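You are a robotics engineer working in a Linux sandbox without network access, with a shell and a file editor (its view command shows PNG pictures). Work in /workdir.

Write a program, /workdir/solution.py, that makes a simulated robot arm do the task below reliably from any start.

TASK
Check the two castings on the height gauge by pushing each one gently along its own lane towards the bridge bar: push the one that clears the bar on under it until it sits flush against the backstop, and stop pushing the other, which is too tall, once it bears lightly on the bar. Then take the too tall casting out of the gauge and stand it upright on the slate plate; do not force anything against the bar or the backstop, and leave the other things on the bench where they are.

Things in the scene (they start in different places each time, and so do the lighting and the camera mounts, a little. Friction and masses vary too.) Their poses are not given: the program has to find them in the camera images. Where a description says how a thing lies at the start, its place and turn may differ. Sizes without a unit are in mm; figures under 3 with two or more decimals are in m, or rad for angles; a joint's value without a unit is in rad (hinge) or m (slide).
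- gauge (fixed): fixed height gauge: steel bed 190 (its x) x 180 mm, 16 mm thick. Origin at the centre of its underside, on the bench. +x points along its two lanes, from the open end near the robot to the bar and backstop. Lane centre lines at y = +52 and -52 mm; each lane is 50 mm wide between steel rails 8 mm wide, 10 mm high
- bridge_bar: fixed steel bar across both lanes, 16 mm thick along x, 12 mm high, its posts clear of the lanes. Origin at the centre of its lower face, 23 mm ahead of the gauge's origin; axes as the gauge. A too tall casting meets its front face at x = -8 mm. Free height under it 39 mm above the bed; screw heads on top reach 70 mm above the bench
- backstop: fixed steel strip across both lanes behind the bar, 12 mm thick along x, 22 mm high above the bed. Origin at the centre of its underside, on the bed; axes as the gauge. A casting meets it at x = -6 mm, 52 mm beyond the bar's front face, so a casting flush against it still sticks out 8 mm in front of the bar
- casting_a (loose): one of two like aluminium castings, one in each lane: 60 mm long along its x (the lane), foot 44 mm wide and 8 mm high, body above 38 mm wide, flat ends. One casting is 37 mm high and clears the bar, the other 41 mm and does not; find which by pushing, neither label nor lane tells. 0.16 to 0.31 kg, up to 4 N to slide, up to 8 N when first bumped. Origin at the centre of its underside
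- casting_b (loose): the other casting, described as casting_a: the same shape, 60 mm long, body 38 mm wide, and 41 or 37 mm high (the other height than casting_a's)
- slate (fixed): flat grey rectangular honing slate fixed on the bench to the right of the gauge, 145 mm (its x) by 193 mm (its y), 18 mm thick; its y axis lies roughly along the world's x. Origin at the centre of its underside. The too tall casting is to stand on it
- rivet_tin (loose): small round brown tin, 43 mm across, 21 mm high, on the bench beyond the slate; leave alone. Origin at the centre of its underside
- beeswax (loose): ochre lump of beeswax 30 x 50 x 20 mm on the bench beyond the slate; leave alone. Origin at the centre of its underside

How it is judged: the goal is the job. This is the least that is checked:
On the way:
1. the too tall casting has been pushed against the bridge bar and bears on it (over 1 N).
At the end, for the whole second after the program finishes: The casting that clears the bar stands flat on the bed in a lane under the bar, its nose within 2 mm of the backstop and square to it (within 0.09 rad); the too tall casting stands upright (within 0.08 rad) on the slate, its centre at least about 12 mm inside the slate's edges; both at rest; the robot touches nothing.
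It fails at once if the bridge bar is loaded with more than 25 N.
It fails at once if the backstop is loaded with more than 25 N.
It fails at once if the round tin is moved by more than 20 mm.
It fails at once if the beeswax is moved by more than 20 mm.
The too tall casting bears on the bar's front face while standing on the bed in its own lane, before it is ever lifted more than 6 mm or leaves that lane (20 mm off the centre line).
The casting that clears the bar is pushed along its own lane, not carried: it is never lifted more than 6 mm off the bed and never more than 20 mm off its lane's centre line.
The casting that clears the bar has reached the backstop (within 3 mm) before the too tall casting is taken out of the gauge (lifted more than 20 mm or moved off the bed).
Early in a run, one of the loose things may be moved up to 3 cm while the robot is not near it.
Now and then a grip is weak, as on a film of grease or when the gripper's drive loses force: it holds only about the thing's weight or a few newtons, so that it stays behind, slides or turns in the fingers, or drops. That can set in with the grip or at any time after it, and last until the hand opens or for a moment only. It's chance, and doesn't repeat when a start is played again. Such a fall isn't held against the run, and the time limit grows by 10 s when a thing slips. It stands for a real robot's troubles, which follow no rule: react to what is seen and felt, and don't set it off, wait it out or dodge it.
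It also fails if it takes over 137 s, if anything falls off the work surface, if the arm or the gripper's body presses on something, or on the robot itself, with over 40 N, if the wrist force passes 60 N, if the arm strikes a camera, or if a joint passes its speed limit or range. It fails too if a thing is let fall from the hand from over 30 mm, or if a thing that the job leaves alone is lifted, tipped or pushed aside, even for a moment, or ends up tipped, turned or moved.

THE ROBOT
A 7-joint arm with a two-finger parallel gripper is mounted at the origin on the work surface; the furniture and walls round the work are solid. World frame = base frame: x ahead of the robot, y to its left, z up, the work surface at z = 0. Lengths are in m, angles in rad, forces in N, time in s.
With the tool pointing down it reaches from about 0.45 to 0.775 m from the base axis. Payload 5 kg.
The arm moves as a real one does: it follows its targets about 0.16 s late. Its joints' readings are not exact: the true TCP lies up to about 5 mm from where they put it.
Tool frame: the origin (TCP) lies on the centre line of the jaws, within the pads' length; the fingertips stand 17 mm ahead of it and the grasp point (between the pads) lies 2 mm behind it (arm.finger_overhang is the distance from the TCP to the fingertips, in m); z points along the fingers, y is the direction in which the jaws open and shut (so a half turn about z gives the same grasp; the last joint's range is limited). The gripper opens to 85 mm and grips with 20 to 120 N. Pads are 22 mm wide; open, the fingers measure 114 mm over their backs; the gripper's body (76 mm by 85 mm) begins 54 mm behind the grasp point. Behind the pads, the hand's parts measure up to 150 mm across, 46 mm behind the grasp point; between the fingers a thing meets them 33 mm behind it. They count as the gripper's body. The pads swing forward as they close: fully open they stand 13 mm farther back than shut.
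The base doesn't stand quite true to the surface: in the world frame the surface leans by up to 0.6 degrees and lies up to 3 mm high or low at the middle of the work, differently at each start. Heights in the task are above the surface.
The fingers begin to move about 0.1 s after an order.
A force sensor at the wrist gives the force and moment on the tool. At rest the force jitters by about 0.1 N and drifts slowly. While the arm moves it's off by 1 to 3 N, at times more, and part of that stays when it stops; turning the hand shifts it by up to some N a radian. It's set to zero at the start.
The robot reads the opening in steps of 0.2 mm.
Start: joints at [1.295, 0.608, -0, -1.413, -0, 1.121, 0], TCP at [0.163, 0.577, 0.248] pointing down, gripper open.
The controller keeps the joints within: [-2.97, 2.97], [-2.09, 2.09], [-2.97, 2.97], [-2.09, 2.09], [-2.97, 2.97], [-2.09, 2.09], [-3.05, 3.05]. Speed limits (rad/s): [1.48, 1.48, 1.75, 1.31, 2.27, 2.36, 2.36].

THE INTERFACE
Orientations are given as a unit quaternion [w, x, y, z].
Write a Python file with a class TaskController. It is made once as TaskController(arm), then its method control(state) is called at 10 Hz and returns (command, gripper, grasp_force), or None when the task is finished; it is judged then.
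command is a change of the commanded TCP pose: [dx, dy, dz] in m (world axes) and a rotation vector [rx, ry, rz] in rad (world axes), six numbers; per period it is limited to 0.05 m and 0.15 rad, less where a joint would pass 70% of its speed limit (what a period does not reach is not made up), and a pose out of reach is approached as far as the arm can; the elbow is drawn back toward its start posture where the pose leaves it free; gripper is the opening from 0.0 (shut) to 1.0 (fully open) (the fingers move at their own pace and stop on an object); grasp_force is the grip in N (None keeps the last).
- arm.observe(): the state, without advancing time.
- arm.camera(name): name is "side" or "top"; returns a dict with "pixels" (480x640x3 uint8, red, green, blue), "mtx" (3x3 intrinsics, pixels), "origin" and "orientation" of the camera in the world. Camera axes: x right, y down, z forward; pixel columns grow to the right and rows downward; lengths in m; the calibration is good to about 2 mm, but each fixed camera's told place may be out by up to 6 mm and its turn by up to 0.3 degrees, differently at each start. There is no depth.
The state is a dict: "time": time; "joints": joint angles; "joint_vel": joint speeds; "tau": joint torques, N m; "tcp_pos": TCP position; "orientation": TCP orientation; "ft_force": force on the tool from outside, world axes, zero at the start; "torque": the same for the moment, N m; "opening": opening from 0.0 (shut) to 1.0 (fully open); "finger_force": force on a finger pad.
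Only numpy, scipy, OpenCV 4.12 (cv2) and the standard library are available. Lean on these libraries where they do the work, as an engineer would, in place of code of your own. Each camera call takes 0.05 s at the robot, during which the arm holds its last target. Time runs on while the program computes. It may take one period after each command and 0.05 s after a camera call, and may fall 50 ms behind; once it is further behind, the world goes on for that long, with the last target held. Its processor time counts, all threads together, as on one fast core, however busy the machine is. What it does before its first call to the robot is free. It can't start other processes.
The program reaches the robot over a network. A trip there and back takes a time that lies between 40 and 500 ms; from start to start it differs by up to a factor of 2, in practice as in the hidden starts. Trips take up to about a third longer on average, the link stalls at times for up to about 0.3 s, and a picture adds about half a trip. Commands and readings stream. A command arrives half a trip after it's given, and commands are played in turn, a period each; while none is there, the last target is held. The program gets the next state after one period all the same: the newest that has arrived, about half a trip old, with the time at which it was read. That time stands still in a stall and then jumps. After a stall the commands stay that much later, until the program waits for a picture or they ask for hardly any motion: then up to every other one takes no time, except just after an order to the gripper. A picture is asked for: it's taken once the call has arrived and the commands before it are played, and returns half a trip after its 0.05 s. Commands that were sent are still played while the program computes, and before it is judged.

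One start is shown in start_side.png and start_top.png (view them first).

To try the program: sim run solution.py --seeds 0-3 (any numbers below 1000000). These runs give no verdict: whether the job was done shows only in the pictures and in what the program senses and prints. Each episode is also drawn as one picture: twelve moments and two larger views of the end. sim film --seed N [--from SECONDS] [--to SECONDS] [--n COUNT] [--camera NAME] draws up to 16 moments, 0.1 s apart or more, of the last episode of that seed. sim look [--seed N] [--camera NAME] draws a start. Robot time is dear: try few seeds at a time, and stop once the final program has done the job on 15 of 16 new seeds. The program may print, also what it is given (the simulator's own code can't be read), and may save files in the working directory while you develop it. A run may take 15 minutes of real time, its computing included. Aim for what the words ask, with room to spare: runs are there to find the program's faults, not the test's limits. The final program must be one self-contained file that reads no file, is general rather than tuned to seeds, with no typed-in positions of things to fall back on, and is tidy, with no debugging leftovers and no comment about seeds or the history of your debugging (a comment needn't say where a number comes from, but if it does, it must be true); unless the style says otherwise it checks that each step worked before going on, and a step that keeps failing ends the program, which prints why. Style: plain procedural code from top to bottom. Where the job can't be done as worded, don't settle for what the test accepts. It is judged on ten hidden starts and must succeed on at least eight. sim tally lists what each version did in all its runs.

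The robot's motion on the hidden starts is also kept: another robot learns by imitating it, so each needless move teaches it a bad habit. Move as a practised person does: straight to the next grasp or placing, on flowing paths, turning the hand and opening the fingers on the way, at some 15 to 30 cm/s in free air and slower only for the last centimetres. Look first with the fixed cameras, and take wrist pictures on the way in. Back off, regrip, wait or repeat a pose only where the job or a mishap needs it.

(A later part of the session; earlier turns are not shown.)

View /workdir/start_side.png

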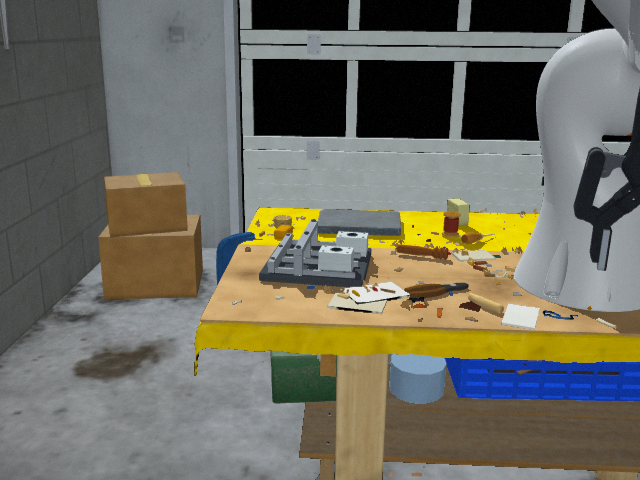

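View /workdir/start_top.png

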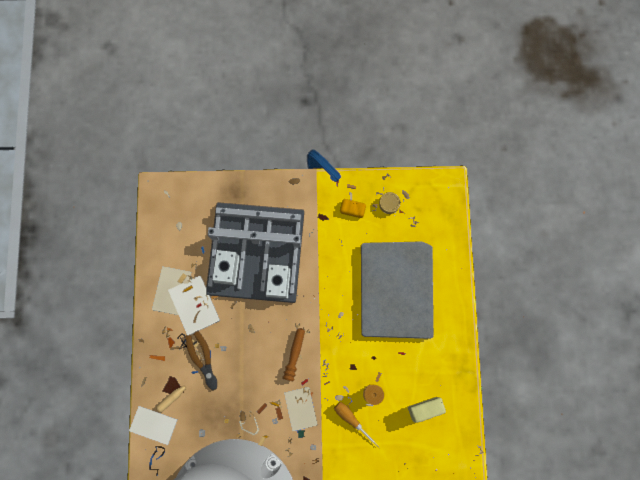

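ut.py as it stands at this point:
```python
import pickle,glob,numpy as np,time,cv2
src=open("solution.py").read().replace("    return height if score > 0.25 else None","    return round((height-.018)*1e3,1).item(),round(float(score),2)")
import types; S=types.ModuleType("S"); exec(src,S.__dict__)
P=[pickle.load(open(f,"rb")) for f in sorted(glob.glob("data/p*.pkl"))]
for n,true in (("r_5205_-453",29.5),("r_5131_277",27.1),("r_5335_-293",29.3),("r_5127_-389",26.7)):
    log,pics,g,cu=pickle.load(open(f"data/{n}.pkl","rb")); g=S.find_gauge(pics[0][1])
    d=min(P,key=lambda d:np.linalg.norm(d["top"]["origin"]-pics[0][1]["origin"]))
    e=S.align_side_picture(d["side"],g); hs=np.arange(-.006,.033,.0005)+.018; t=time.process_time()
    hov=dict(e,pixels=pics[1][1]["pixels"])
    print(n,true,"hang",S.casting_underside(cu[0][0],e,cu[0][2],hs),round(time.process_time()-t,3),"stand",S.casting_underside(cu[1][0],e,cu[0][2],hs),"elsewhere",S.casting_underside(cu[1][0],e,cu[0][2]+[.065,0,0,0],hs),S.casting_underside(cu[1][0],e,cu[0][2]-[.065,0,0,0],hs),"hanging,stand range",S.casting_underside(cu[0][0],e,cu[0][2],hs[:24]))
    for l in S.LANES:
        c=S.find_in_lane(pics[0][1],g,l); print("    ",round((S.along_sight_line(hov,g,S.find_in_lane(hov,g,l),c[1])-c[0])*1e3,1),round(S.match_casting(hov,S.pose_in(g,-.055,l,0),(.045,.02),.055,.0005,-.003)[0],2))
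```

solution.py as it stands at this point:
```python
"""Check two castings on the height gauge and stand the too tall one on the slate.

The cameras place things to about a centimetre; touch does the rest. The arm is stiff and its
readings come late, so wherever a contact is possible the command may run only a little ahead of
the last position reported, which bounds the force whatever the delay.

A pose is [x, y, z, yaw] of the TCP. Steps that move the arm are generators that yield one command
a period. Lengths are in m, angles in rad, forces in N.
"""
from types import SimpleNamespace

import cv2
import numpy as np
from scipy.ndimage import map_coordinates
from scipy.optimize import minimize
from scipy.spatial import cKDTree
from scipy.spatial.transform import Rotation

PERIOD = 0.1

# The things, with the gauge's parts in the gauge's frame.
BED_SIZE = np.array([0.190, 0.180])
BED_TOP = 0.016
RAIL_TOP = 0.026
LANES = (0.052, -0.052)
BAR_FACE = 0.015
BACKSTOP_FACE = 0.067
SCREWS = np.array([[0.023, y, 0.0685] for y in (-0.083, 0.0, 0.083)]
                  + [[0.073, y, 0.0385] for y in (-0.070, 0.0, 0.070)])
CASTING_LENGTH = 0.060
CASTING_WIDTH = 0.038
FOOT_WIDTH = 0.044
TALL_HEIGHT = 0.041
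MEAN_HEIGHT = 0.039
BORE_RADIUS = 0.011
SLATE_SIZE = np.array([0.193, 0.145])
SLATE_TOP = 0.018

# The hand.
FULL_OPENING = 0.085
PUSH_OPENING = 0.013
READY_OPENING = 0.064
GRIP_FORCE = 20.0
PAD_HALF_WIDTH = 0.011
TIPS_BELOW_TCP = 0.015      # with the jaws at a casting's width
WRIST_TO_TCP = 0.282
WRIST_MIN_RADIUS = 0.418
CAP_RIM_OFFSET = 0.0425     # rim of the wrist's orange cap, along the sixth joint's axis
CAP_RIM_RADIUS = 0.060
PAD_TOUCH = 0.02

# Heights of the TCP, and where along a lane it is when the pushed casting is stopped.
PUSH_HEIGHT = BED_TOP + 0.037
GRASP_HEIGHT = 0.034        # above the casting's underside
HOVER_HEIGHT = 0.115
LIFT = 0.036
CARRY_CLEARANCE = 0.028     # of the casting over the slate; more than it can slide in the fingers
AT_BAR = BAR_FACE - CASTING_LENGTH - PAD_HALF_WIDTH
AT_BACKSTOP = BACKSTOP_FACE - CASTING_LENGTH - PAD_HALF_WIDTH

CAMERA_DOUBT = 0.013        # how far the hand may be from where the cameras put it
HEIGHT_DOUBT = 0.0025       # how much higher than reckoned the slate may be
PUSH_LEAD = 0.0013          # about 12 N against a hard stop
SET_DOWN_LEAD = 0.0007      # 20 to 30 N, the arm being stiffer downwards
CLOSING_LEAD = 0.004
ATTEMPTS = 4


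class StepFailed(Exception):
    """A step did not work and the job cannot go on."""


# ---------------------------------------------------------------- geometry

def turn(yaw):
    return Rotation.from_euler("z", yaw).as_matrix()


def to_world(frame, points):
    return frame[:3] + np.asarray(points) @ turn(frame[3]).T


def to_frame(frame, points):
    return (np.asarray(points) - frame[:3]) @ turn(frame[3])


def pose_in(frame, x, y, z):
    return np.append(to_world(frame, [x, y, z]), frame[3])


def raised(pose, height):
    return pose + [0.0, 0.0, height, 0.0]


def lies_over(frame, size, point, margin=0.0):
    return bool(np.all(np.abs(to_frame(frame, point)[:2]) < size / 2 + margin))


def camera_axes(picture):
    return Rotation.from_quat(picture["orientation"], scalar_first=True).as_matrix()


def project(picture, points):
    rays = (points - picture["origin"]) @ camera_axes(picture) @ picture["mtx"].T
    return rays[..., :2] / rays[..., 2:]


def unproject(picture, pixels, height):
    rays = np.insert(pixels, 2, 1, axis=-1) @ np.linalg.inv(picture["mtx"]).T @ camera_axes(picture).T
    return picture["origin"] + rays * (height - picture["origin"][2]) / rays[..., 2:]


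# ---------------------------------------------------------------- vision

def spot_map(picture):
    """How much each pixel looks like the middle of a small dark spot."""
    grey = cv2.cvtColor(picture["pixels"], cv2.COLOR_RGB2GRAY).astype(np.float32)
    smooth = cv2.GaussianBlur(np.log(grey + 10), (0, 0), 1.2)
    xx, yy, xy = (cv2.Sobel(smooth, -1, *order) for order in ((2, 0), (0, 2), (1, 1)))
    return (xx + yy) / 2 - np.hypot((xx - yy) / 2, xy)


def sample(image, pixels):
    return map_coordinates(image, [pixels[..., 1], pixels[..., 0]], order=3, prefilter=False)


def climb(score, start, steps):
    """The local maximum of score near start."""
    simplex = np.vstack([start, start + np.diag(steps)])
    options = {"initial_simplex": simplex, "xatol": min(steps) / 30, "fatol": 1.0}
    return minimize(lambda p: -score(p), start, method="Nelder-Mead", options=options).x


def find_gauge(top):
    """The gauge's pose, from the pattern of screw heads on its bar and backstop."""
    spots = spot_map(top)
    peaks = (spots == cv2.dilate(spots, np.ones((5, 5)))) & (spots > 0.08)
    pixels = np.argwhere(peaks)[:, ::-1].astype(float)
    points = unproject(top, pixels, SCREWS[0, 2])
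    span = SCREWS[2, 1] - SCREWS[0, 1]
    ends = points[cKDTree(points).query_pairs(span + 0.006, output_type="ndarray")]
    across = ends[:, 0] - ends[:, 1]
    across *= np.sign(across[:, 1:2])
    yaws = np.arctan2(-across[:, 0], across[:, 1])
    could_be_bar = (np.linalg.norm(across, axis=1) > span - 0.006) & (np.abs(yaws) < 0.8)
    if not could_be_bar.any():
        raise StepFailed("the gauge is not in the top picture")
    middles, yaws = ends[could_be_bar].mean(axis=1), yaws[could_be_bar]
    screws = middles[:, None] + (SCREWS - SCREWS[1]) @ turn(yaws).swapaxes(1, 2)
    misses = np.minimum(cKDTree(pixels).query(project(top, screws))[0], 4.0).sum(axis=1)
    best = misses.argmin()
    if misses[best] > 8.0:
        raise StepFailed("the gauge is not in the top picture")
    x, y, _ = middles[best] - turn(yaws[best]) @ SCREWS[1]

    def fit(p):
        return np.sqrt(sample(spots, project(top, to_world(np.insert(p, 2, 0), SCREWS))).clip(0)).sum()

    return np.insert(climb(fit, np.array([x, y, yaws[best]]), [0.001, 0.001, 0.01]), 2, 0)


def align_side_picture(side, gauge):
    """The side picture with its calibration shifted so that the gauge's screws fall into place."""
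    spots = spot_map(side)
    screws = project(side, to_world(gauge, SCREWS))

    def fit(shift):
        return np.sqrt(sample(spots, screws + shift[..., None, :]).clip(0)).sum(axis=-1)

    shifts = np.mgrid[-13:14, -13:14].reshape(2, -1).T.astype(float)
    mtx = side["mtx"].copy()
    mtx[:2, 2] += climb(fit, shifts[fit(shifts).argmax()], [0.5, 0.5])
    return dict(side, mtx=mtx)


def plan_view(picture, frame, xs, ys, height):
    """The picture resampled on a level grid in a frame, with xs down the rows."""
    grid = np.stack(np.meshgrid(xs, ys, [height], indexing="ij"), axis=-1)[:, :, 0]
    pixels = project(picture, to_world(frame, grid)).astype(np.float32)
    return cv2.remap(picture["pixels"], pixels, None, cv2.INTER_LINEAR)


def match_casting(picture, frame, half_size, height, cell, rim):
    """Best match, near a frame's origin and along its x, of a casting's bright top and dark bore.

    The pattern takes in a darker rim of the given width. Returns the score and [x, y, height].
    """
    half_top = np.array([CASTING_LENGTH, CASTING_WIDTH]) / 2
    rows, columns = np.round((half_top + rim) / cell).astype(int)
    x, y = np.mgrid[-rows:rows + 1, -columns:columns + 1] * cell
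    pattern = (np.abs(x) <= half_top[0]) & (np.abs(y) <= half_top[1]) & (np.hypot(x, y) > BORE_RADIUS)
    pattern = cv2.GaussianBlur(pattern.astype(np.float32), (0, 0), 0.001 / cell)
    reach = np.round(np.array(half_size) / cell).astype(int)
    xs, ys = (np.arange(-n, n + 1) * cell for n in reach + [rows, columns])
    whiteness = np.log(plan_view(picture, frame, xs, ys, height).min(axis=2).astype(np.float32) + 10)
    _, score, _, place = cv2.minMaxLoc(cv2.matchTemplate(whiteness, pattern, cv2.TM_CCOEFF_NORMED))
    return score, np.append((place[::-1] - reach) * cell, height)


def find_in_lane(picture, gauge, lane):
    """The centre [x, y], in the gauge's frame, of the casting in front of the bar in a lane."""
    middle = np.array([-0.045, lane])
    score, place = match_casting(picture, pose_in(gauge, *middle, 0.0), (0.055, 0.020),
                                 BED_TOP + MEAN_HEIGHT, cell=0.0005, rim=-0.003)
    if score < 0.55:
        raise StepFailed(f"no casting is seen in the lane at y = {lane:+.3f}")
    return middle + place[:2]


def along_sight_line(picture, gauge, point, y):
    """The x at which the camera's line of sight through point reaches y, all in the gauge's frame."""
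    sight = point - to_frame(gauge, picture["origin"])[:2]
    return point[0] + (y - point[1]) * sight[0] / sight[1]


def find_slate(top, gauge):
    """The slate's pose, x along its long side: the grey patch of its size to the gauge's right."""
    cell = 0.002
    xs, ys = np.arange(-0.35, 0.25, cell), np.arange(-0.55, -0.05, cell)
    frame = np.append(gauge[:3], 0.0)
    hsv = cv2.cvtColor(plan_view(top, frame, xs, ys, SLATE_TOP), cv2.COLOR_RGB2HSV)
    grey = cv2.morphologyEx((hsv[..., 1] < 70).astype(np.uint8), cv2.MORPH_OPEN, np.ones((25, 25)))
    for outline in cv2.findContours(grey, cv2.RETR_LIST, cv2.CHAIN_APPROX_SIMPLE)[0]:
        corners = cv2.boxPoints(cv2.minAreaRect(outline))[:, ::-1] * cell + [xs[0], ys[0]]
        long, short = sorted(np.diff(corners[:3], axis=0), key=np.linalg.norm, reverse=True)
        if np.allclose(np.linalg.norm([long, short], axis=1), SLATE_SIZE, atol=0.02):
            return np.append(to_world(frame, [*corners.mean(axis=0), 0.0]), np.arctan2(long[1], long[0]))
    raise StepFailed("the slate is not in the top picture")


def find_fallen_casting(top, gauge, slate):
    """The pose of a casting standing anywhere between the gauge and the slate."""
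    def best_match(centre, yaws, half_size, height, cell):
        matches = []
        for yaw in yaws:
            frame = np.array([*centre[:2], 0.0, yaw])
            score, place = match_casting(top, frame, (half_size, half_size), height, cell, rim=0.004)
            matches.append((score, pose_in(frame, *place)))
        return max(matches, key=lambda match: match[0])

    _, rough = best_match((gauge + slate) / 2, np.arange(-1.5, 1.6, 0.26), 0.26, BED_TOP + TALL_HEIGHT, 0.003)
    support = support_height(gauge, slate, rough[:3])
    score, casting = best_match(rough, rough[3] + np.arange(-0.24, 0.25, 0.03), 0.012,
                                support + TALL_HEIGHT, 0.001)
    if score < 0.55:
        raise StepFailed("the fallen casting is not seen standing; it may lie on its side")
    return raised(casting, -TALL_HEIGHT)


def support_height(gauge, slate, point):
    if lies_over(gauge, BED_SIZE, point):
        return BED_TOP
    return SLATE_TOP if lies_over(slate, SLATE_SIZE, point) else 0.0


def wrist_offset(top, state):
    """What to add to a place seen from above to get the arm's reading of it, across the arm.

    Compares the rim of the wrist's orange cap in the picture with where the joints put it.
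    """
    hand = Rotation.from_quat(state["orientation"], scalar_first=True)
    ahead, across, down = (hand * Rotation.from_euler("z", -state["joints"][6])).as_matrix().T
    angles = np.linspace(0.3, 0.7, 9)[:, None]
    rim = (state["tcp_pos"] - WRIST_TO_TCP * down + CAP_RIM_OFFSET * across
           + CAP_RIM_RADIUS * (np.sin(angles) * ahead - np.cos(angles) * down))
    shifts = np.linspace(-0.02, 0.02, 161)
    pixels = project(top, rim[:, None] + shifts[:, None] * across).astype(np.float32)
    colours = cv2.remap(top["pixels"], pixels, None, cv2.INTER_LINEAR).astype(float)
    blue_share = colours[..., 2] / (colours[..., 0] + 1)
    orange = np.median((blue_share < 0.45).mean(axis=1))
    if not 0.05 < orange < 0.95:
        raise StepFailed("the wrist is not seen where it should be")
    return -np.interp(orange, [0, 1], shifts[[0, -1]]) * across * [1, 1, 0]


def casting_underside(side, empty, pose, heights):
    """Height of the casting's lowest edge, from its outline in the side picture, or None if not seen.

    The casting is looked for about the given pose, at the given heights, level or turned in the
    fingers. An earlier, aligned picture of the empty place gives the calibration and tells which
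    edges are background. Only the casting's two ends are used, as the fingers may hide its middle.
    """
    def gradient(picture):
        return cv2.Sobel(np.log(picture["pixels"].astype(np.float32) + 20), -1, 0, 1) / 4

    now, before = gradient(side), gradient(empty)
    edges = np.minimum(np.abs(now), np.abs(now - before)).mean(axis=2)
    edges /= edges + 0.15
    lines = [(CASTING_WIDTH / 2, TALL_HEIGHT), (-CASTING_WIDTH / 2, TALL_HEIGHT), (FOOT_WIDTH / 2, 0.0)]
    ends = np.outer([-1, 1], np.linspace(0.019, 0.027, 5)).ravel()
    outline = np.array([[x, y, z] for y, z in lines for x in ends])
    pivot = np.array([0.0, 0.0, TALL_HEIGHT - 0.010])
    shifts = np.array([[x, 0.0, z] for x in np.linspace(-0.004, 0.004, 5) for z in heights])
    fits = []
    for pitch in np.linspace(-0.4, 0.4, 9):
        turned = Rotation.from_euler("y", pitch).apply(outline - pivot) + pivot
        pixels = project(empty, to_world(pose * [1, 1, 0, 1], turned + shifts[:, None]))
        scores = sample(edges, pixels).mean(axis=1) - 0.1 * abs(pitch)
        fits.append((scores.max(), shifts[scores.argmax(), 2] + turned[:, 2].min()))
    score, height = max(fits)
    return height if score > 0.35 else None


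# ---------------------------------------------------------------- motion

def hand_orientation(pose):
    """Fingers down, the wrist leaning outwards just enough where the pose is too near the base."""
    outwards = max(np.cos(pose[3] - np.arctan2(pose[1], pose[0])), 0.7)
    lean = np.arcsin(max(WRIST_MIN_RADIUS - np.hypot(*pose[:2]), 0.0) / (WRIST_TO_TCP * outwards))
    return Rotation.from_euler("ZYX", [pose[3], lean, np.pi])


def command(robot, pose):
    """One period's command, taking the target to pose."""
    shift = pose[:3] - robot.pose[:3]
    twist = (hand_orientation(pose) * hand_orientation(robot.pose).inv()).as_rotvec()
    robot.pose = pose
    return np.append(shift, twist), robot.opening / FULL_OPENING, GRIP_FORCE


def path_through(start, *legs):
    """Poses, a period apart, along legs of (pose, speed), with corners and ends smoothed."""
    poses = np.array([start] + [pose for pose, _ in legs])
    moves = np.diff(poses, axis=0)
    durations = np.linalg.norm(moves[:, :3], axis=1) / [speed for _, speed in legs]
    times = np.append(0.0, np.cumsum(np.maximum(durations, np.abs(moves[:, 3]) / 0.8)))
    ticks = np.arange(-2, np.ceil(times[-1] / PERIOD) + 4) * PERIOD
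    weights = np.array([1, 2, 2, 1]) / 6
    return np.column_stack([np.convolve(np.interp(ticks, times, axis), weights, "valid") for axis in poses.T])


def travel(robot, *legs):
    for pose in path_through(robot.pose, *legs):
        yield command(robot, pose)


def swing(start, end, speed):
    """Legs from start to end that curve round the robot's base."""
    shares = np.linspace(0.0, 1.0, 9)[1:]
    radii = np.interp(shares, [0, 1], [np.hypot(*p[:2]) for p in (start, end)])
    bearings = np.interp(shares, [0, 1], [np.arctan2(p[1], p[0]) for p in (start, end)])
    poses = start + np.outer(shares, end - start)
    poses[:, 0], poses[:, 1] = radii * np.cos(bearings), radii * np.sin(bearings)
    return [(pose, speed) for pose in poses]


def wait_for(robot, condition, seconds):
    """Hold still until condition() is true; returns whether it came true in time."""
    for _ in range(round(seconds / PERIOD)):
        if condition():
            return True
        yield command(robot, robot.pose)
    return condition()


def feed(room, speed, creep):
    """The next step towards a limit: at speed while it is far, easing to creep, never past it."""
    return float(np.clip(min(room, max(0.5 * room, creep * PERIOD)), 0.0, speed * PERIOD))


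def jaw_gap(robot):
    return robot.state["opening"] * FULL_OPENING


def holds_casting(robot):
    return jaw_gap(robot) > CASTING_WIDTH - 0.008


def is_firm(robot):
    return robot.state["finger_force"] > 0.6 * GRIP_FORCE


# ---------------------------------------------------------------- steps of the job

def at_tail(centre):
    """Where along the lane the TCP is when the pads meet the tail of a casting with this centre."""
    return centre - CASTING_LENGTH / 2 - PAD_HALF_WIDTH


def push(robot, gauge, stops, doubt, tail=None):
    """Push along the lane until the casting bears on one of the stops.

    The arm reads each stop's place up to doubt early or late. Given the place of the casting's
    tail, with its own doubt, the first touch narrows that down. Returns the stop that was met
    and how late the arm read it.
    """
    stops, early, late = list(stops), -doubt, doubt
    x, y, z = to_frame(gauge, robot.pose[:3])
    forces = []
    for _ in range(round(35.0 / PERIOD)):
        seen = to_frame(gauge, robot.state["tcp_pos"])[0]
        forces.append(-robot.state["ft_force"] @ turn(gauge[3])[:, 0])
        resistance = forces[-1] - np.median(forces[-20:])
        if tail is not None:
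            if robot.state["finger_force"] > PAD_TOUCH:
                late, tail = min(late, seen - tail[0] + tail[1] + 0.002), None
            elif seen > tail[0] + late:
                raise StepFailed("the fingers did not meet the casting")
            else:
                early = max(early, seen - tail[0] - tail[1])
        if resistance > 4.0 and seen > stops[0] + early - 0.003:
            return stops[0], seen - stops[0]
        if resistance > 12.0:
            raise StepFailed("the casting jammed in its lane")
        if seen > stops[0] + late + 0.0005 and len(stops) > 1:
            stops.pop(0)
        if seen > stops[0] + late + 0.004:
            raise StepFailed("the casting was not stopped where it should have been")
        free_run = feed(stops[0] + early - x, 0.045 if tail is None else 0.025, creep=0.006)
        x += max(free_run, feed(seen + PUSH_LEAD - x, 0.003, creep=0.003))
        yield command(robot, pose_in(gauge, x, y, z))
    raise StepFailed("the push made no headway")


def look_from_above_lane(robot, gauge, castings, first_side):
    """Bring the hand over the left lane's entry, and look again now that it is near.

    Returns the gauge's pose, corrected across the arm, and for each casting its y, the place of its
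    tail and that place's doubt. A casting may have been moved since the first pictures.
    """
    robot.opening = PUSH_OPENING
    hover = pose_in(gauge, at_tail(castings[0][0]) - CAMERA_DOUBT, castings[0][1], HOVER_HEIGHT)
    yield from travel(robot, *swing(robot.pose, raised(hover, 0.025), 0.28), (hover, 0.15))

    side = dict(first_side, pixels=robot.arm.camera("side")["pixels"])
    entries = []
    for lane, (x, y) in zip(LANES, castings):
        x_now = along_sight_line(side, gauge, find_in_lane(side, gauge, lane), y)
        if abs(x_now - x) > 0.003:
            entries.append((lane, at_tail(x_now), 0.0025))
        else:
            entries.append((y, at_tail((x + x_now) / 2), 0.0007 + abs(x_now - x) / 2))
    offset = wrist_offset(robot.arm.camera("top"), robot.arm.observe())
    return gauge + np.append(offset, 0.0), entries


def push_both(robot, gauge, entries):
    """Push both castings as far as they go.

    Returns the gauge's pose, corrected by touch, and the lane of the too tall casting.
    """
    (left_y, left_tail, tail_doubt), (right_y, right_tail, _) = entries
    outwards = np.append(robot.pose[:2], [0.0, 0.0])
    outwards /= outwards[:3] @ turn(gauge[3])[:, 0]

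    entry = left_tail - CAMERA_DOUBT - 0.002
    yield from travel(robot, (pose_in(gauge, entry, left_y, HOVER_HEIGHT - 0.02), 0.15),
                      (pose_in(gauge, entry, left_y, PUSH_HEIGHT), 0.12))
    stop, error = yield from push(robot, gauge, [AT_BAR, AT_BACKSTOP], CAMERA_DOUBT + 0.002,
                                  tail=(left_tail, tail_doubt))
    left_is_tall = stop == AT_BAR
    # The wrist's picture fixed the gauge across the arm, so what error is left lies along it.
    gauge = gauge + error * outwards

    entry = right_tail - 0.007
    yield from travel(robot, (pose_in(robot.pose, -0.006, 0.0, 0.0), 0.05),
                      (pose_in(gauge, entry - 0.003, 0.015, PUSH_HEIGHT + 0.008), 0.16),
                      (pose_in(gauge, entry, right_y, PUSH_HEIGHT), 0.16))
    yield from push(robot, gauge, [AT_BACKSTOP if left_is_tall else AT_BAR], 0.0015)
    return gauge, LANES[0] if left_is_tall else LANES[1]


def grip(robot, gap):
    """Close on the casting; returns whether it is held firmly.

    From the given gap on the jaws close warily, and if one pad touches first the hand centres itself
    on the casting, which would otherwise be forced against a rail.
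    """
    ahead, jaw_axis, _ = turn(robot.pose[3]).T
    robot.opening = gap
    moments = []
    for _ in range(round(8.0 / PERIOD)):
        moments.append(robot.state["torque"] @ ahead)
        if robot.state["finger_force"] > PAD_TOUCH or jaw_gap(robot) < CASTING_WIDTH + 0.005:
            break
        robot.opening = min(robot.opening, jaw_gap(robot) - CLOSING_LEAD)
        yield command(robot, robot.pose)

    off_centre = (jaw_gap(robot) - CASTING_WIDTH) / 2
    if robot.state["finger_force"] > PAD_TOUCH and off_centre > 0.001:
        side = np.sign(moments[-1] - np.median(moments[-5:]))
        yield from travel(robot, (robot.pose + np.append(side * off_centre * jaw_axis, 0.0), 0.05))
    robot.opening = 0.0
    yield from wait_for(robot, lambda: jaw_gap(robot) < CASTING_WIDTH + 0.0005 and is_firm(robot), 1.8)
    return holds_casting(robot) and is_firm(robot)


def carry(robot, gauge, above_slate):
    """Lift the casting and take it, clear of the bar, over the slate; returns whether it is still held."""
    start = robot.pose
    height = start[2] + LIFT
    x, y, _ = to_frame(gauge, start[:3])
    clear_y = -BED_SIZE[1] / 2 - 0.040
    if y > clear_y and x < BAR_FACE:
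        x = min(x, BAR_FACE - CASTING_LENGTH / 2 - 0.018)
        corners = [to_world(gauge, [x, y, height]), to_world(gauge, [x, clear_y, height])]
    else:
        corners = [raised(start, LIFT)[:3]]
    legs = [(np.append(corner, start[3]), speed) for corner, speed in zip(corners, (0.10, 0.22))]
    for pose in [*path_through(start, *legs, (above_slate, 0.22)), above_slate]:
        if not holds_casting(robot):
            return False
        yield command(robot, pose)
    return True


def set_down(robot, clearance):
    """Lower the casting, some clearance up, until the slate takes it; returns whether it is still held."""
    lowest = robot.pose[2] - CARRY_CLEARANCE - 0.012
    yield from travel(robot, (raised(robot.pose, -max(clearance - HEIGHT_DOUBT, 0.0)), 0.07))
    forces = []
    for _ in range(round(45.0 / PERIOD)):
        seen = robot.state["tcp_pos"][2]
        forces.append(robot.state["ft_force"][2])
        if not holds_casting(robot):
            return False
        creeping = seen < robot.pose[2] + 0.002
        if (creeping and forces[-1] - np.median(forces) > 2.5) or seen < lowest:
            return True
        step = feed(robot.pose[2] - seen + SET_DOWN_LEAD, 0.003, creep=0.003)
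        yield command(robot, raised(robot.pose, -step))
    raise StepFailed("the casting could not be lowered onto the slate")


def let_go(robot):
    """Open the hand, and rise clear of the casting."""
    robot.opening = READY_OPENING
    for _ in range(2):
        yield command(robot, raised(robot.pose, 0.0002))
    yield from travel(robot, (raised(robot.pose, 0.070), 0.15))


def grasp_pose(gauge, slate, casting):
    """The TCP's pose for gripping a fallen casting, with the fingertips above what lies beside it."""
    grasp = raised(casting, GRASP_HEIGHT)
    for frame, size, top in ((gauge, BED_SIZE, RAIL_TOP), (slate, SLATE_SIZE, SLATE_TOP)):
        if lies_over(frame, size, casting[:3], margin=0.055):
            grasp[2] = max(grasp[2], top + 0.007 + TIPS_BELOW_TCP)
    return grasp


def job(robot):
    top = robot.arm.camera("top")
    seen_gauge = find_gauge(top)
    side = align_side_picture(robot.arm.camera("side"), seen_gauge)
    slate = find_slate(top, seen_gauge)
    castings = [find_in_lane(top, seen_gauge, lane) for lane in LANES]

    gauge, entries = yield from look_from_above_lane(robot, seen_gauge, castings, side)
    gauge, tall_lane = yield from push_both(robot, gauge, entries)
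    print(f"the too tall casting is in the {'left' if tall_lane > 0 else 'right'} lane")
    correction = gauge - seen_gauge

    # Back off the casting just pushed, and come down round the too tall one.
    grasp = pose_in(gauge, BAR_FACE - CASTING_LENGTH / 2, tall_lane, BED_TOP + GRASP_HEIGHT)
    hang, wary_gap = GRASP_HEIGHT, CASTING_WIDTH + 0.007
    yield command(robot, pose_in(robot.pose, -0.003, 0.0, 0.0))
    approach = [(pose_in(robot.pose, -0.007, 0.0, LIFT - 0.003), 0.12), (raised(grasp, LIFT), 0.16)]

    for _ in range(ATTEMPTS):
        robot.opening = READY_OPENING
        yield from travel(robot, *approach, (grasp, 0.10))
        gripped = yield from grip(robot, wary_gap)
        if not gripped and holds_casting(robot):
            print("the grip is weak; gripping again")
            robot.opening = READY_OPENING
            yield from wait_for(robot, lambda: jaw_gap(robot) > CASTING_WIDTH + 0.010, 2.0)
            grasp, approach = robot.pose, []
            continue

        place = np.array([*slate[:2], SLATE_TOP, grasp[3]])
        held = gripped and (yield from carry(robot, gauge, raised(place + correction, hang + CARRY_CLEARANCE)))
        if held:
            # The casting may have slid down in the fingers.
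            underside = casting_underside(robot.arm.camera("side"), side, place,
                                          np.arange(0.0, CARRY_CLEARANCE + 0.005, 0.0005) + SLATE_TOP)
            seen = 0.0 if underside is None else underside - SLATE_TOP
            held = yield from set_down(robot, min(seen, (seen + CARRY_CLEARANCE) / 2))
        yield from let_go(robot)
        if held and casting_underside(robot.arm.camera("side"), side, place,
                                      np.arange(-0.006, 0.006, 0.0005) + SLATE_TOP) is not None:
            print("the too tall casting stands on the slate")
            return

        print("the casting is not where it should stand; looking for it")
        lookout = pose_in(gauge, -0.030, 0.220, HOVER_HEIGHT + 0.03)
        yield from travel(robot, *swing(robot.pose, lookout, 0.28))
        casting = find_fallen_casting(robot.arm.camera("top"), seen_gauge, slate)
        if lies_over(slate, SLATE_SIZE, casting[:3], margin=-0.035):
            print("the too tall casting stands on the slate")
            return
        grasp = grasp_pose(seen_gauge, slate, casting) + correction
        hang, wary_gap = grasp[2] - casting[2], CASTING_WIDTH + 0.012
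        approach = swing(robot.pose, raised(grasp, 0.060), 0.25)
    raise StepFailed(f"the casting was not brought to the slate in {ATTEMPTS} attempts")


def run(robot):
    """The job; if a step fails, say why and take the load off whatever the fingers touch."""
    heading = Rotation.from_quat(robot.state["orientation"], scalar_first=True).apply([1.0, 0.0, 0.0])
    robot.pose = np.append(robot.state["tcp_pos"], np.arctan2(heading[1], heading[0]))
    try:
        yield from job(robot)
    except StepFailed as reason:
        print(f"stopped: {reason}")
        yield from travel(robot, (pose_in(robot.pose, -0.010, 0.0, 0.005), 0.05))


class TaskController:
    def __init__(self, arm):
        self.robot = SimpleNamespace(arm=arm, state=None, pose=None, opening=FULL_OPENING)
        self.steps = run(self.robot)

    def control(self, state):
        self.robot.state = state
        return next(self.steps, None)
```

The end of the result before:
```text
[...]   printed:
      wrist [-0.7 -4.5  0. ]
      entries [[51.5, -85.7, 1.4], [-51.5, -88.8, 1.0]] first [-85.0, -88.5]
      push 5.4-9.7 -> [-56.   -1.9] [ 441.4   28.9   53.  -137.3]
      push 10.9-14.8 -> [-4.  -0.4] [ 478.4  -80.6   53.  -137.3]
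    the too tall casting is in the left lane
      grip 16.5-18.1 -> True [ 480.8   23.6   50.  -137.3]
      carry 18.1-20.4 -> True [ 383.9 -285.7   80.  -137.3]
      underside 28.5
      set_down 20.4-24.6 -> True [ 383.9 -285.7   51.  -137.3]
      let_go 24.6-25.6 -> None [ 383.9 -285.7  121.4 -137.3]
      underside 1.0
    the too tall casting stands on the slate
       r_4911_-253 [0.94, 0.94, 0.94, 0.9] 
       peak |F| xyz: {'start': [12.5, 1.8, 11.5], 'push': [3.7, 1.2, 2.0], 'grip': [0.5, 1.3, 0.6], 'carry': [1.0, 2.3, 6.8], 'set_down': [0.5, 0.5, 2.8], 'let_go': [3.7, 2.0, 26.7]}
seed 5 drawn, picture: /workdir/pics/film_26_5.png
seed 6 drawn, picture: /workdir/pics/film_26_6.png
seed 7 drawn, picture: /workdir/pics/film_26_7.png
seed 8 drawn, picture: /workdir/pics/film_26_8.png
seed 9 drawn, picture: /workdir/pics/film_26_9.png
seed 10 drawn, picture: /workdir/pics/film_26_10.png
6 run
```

```bash
cd /workdir; python3 - <<'E'
s=open("solution.py").read()
def rep(a,b):
    global s
    assert s.count(a)==1,a
    s=s.replace(a,b)
rep('''    def gradient(picture):
        return cv2.Sobel(np.log(picture["pixels"].astype(np.float32) + 20), -1, 0, 1) / 4

    now, before = gradient(side), gradient(empty)
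''','''    now, before = level_edges(side), level_edges(empty)
''')
rep('''def casting_underside(''','''def level_edges(picture):
    return cv2.Sobel(np.log(picture["pixels"].astype(np.float32) + 20), -1, 0, 1) / 4


def slate_height(side, slate):
    """Height of the slate's top in the side picture, from its long edges; the bench may lean a little."""
    near = np.copysign(SLATE_SIZE[1] / 2, to_frame(slate, side["origin"])[1])
    lines = [(near, 0.0), (-near, 0.0), (near, -SLATE_TOP)]
    outline = np.array([[x, y, z] for y, z in lines for x in np.linspace(-0.06, 0.06, 40)])
    heights = SLATE_TOP + np.linspace(-0.007, 0.007, 57)
    pixels = project(side, to_world(slate, outline + np.outer(heights, [0, 0, 1])[:, None]))
    return heights[sample(np.abs(level_edges(side)).mean(axis=2), pixels).mean(axis=1).argmax()]


def casting_underside(''')
open("solution.py","w").write(s)
E
cat > ut.py <<'E'
import pickle,glob,numpy as np,time,cv2
src=open("solution.py").read().replace("    return height if score > 0.35 else None","    return height,score")
import types; S=types.ModuleType("S"); exec(src,S.__dict__)
P=[pickle.load(open(f,"rb")) for f in sorted(glob.glob("data/p*.pkl"))]; T=[]
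for f in sorted(glob.glob("data/r_*")):
    log,pics,g,cu=pickle.load(open(f,"rb")); g=S.find_gauge(pics[0][1]); sl=S.find_slate(pics[0][1],g)
    d=min(P,key=lambda d:np.linalg.norm(d["top"]["origin"]-pics[0][1]["origin"]))
    first=d["side"] if np.allclose(d["top"]["origin"],pics[0][1]["origin"]) else pics[1][1]
    e=S.align_side_picture(first,g); hs=np.arange(-.006,.033,.0005)+.018
    true=80-[l for l in log if l[3]=="let_go"][0][0]["tcp_pos"][2]*1e3
    h=S.slate_height(e,sl); a,sa=S.casting_underside(cu[0][0],e,cu[0][2],hs); b,sb=S.casting_underside(cu[1][0],e,cu[0][2],hs)
    print(f"{f} true {true:.1f} slate {h*1e3-18:+.1f} hang-raw {a*1e3-18:.1f} hang err {(a-h)*1e3-true:+.1f} ({sa:.2f}) stand err {(b-h)*1e3:+.1f} ({sb:.2f}) prior err {28-true:+.1f} prior+slate err {28+18-h*1e3-true:+.1f}")
    p=cu[0][0]; c=S.project(e,cu[0][2][:3]+[0,0,.03]).round()+.5
    im=cv2.resize(cv2.getRectSubPix(p["pixels"],(70,70),tuple(c))[...,::-1],None,fx=5,fy=5,interpolation=cv2.INTER_NEAREST)
    for q in S.project(e,S.to_world(cu[0][2]*[1,1,0,1],[[x,.022,a] for x in(-.03,.03)])): cv2.circle(im,tuple(((q-c+35)*5).astype(int).tolist()),2,(0,0,255),-1)
    T.append(im)
cv2.imwrite("S.png",np.vstack([np.hstack(T[:5]),np.hstack(T[5:10])]))
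E
python3 ut.py
```

View /workdir/S.png

```text
data/r_4693_-595.pkl true 26.6 slate +3.2 hang-raw 29.0 hang err -0.9 (0.47) stand err +0.8 (0.53) prior err +1.4 prior+slate err -1.9
data/r_4698_-419.pkl true 28.0 slate -1.0 hang-raw 27.0 hang err +0.0 (0.58) stand err +2.0 (0.59) prior err +0.0 prior+slate err +1.0
data/r_4911_-253.pkl true 28.4 slate -0.5 hang-raw 28.5 hang err +0.6 (0.61) stand err +1.5 (0.62) prior err -0.4 prior+slate err +0.1
data/r_5032_-353.pkl true 31.5 slate -4.3 hang-raw 27.5 hang err +0.3 (0.40) stand err +1.3 (0.55) prior err -3.5 prior+slate err +0.8
data/r_5127_-389.pkl true 26.8 slate +1.0 hang-raw 28.0 hang err +0.2 (0.51) stand err +1.5 (0.57) prior err +1.2 prior+slate err +0.2
data/r_5131_277.pkl true 27.2 slate +0.8 hang-raw 26.5 hang err -1.5 (0.48) stand err +0.3 (0.59) prior err +0.8 prior+slate err +0.0
data/r_5205_-453.pkl true 29.6 slate -0.5 hang-raw 30.0 hang err +0.9 (0.55) stand err +3.5 (0.50) prior err -1.6 prior+slate err -1.1
data/r_5225_-458.pkl true 30.1 slate -3.0 hang-raw 24.0 hang err -3.1 (0.49) stand err +2.5 (0.41) prior err -2.1 prior+slate err +0.9
data/r_5312_203.pkl true 27.3 slate -0.5 hang-raw 27.5 hang err +0.7 (0.68) stand err +2.0 (0.63) prior err +0.7 prior+slate err +1.2
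data/r_5335_-293.pkl true 29.4 slate -1.8 hang-raw 29.0 hang err +1.3 (0.60) stand err +2.3 (0.58) prior err -1.4 prior+slate err +0.3
```

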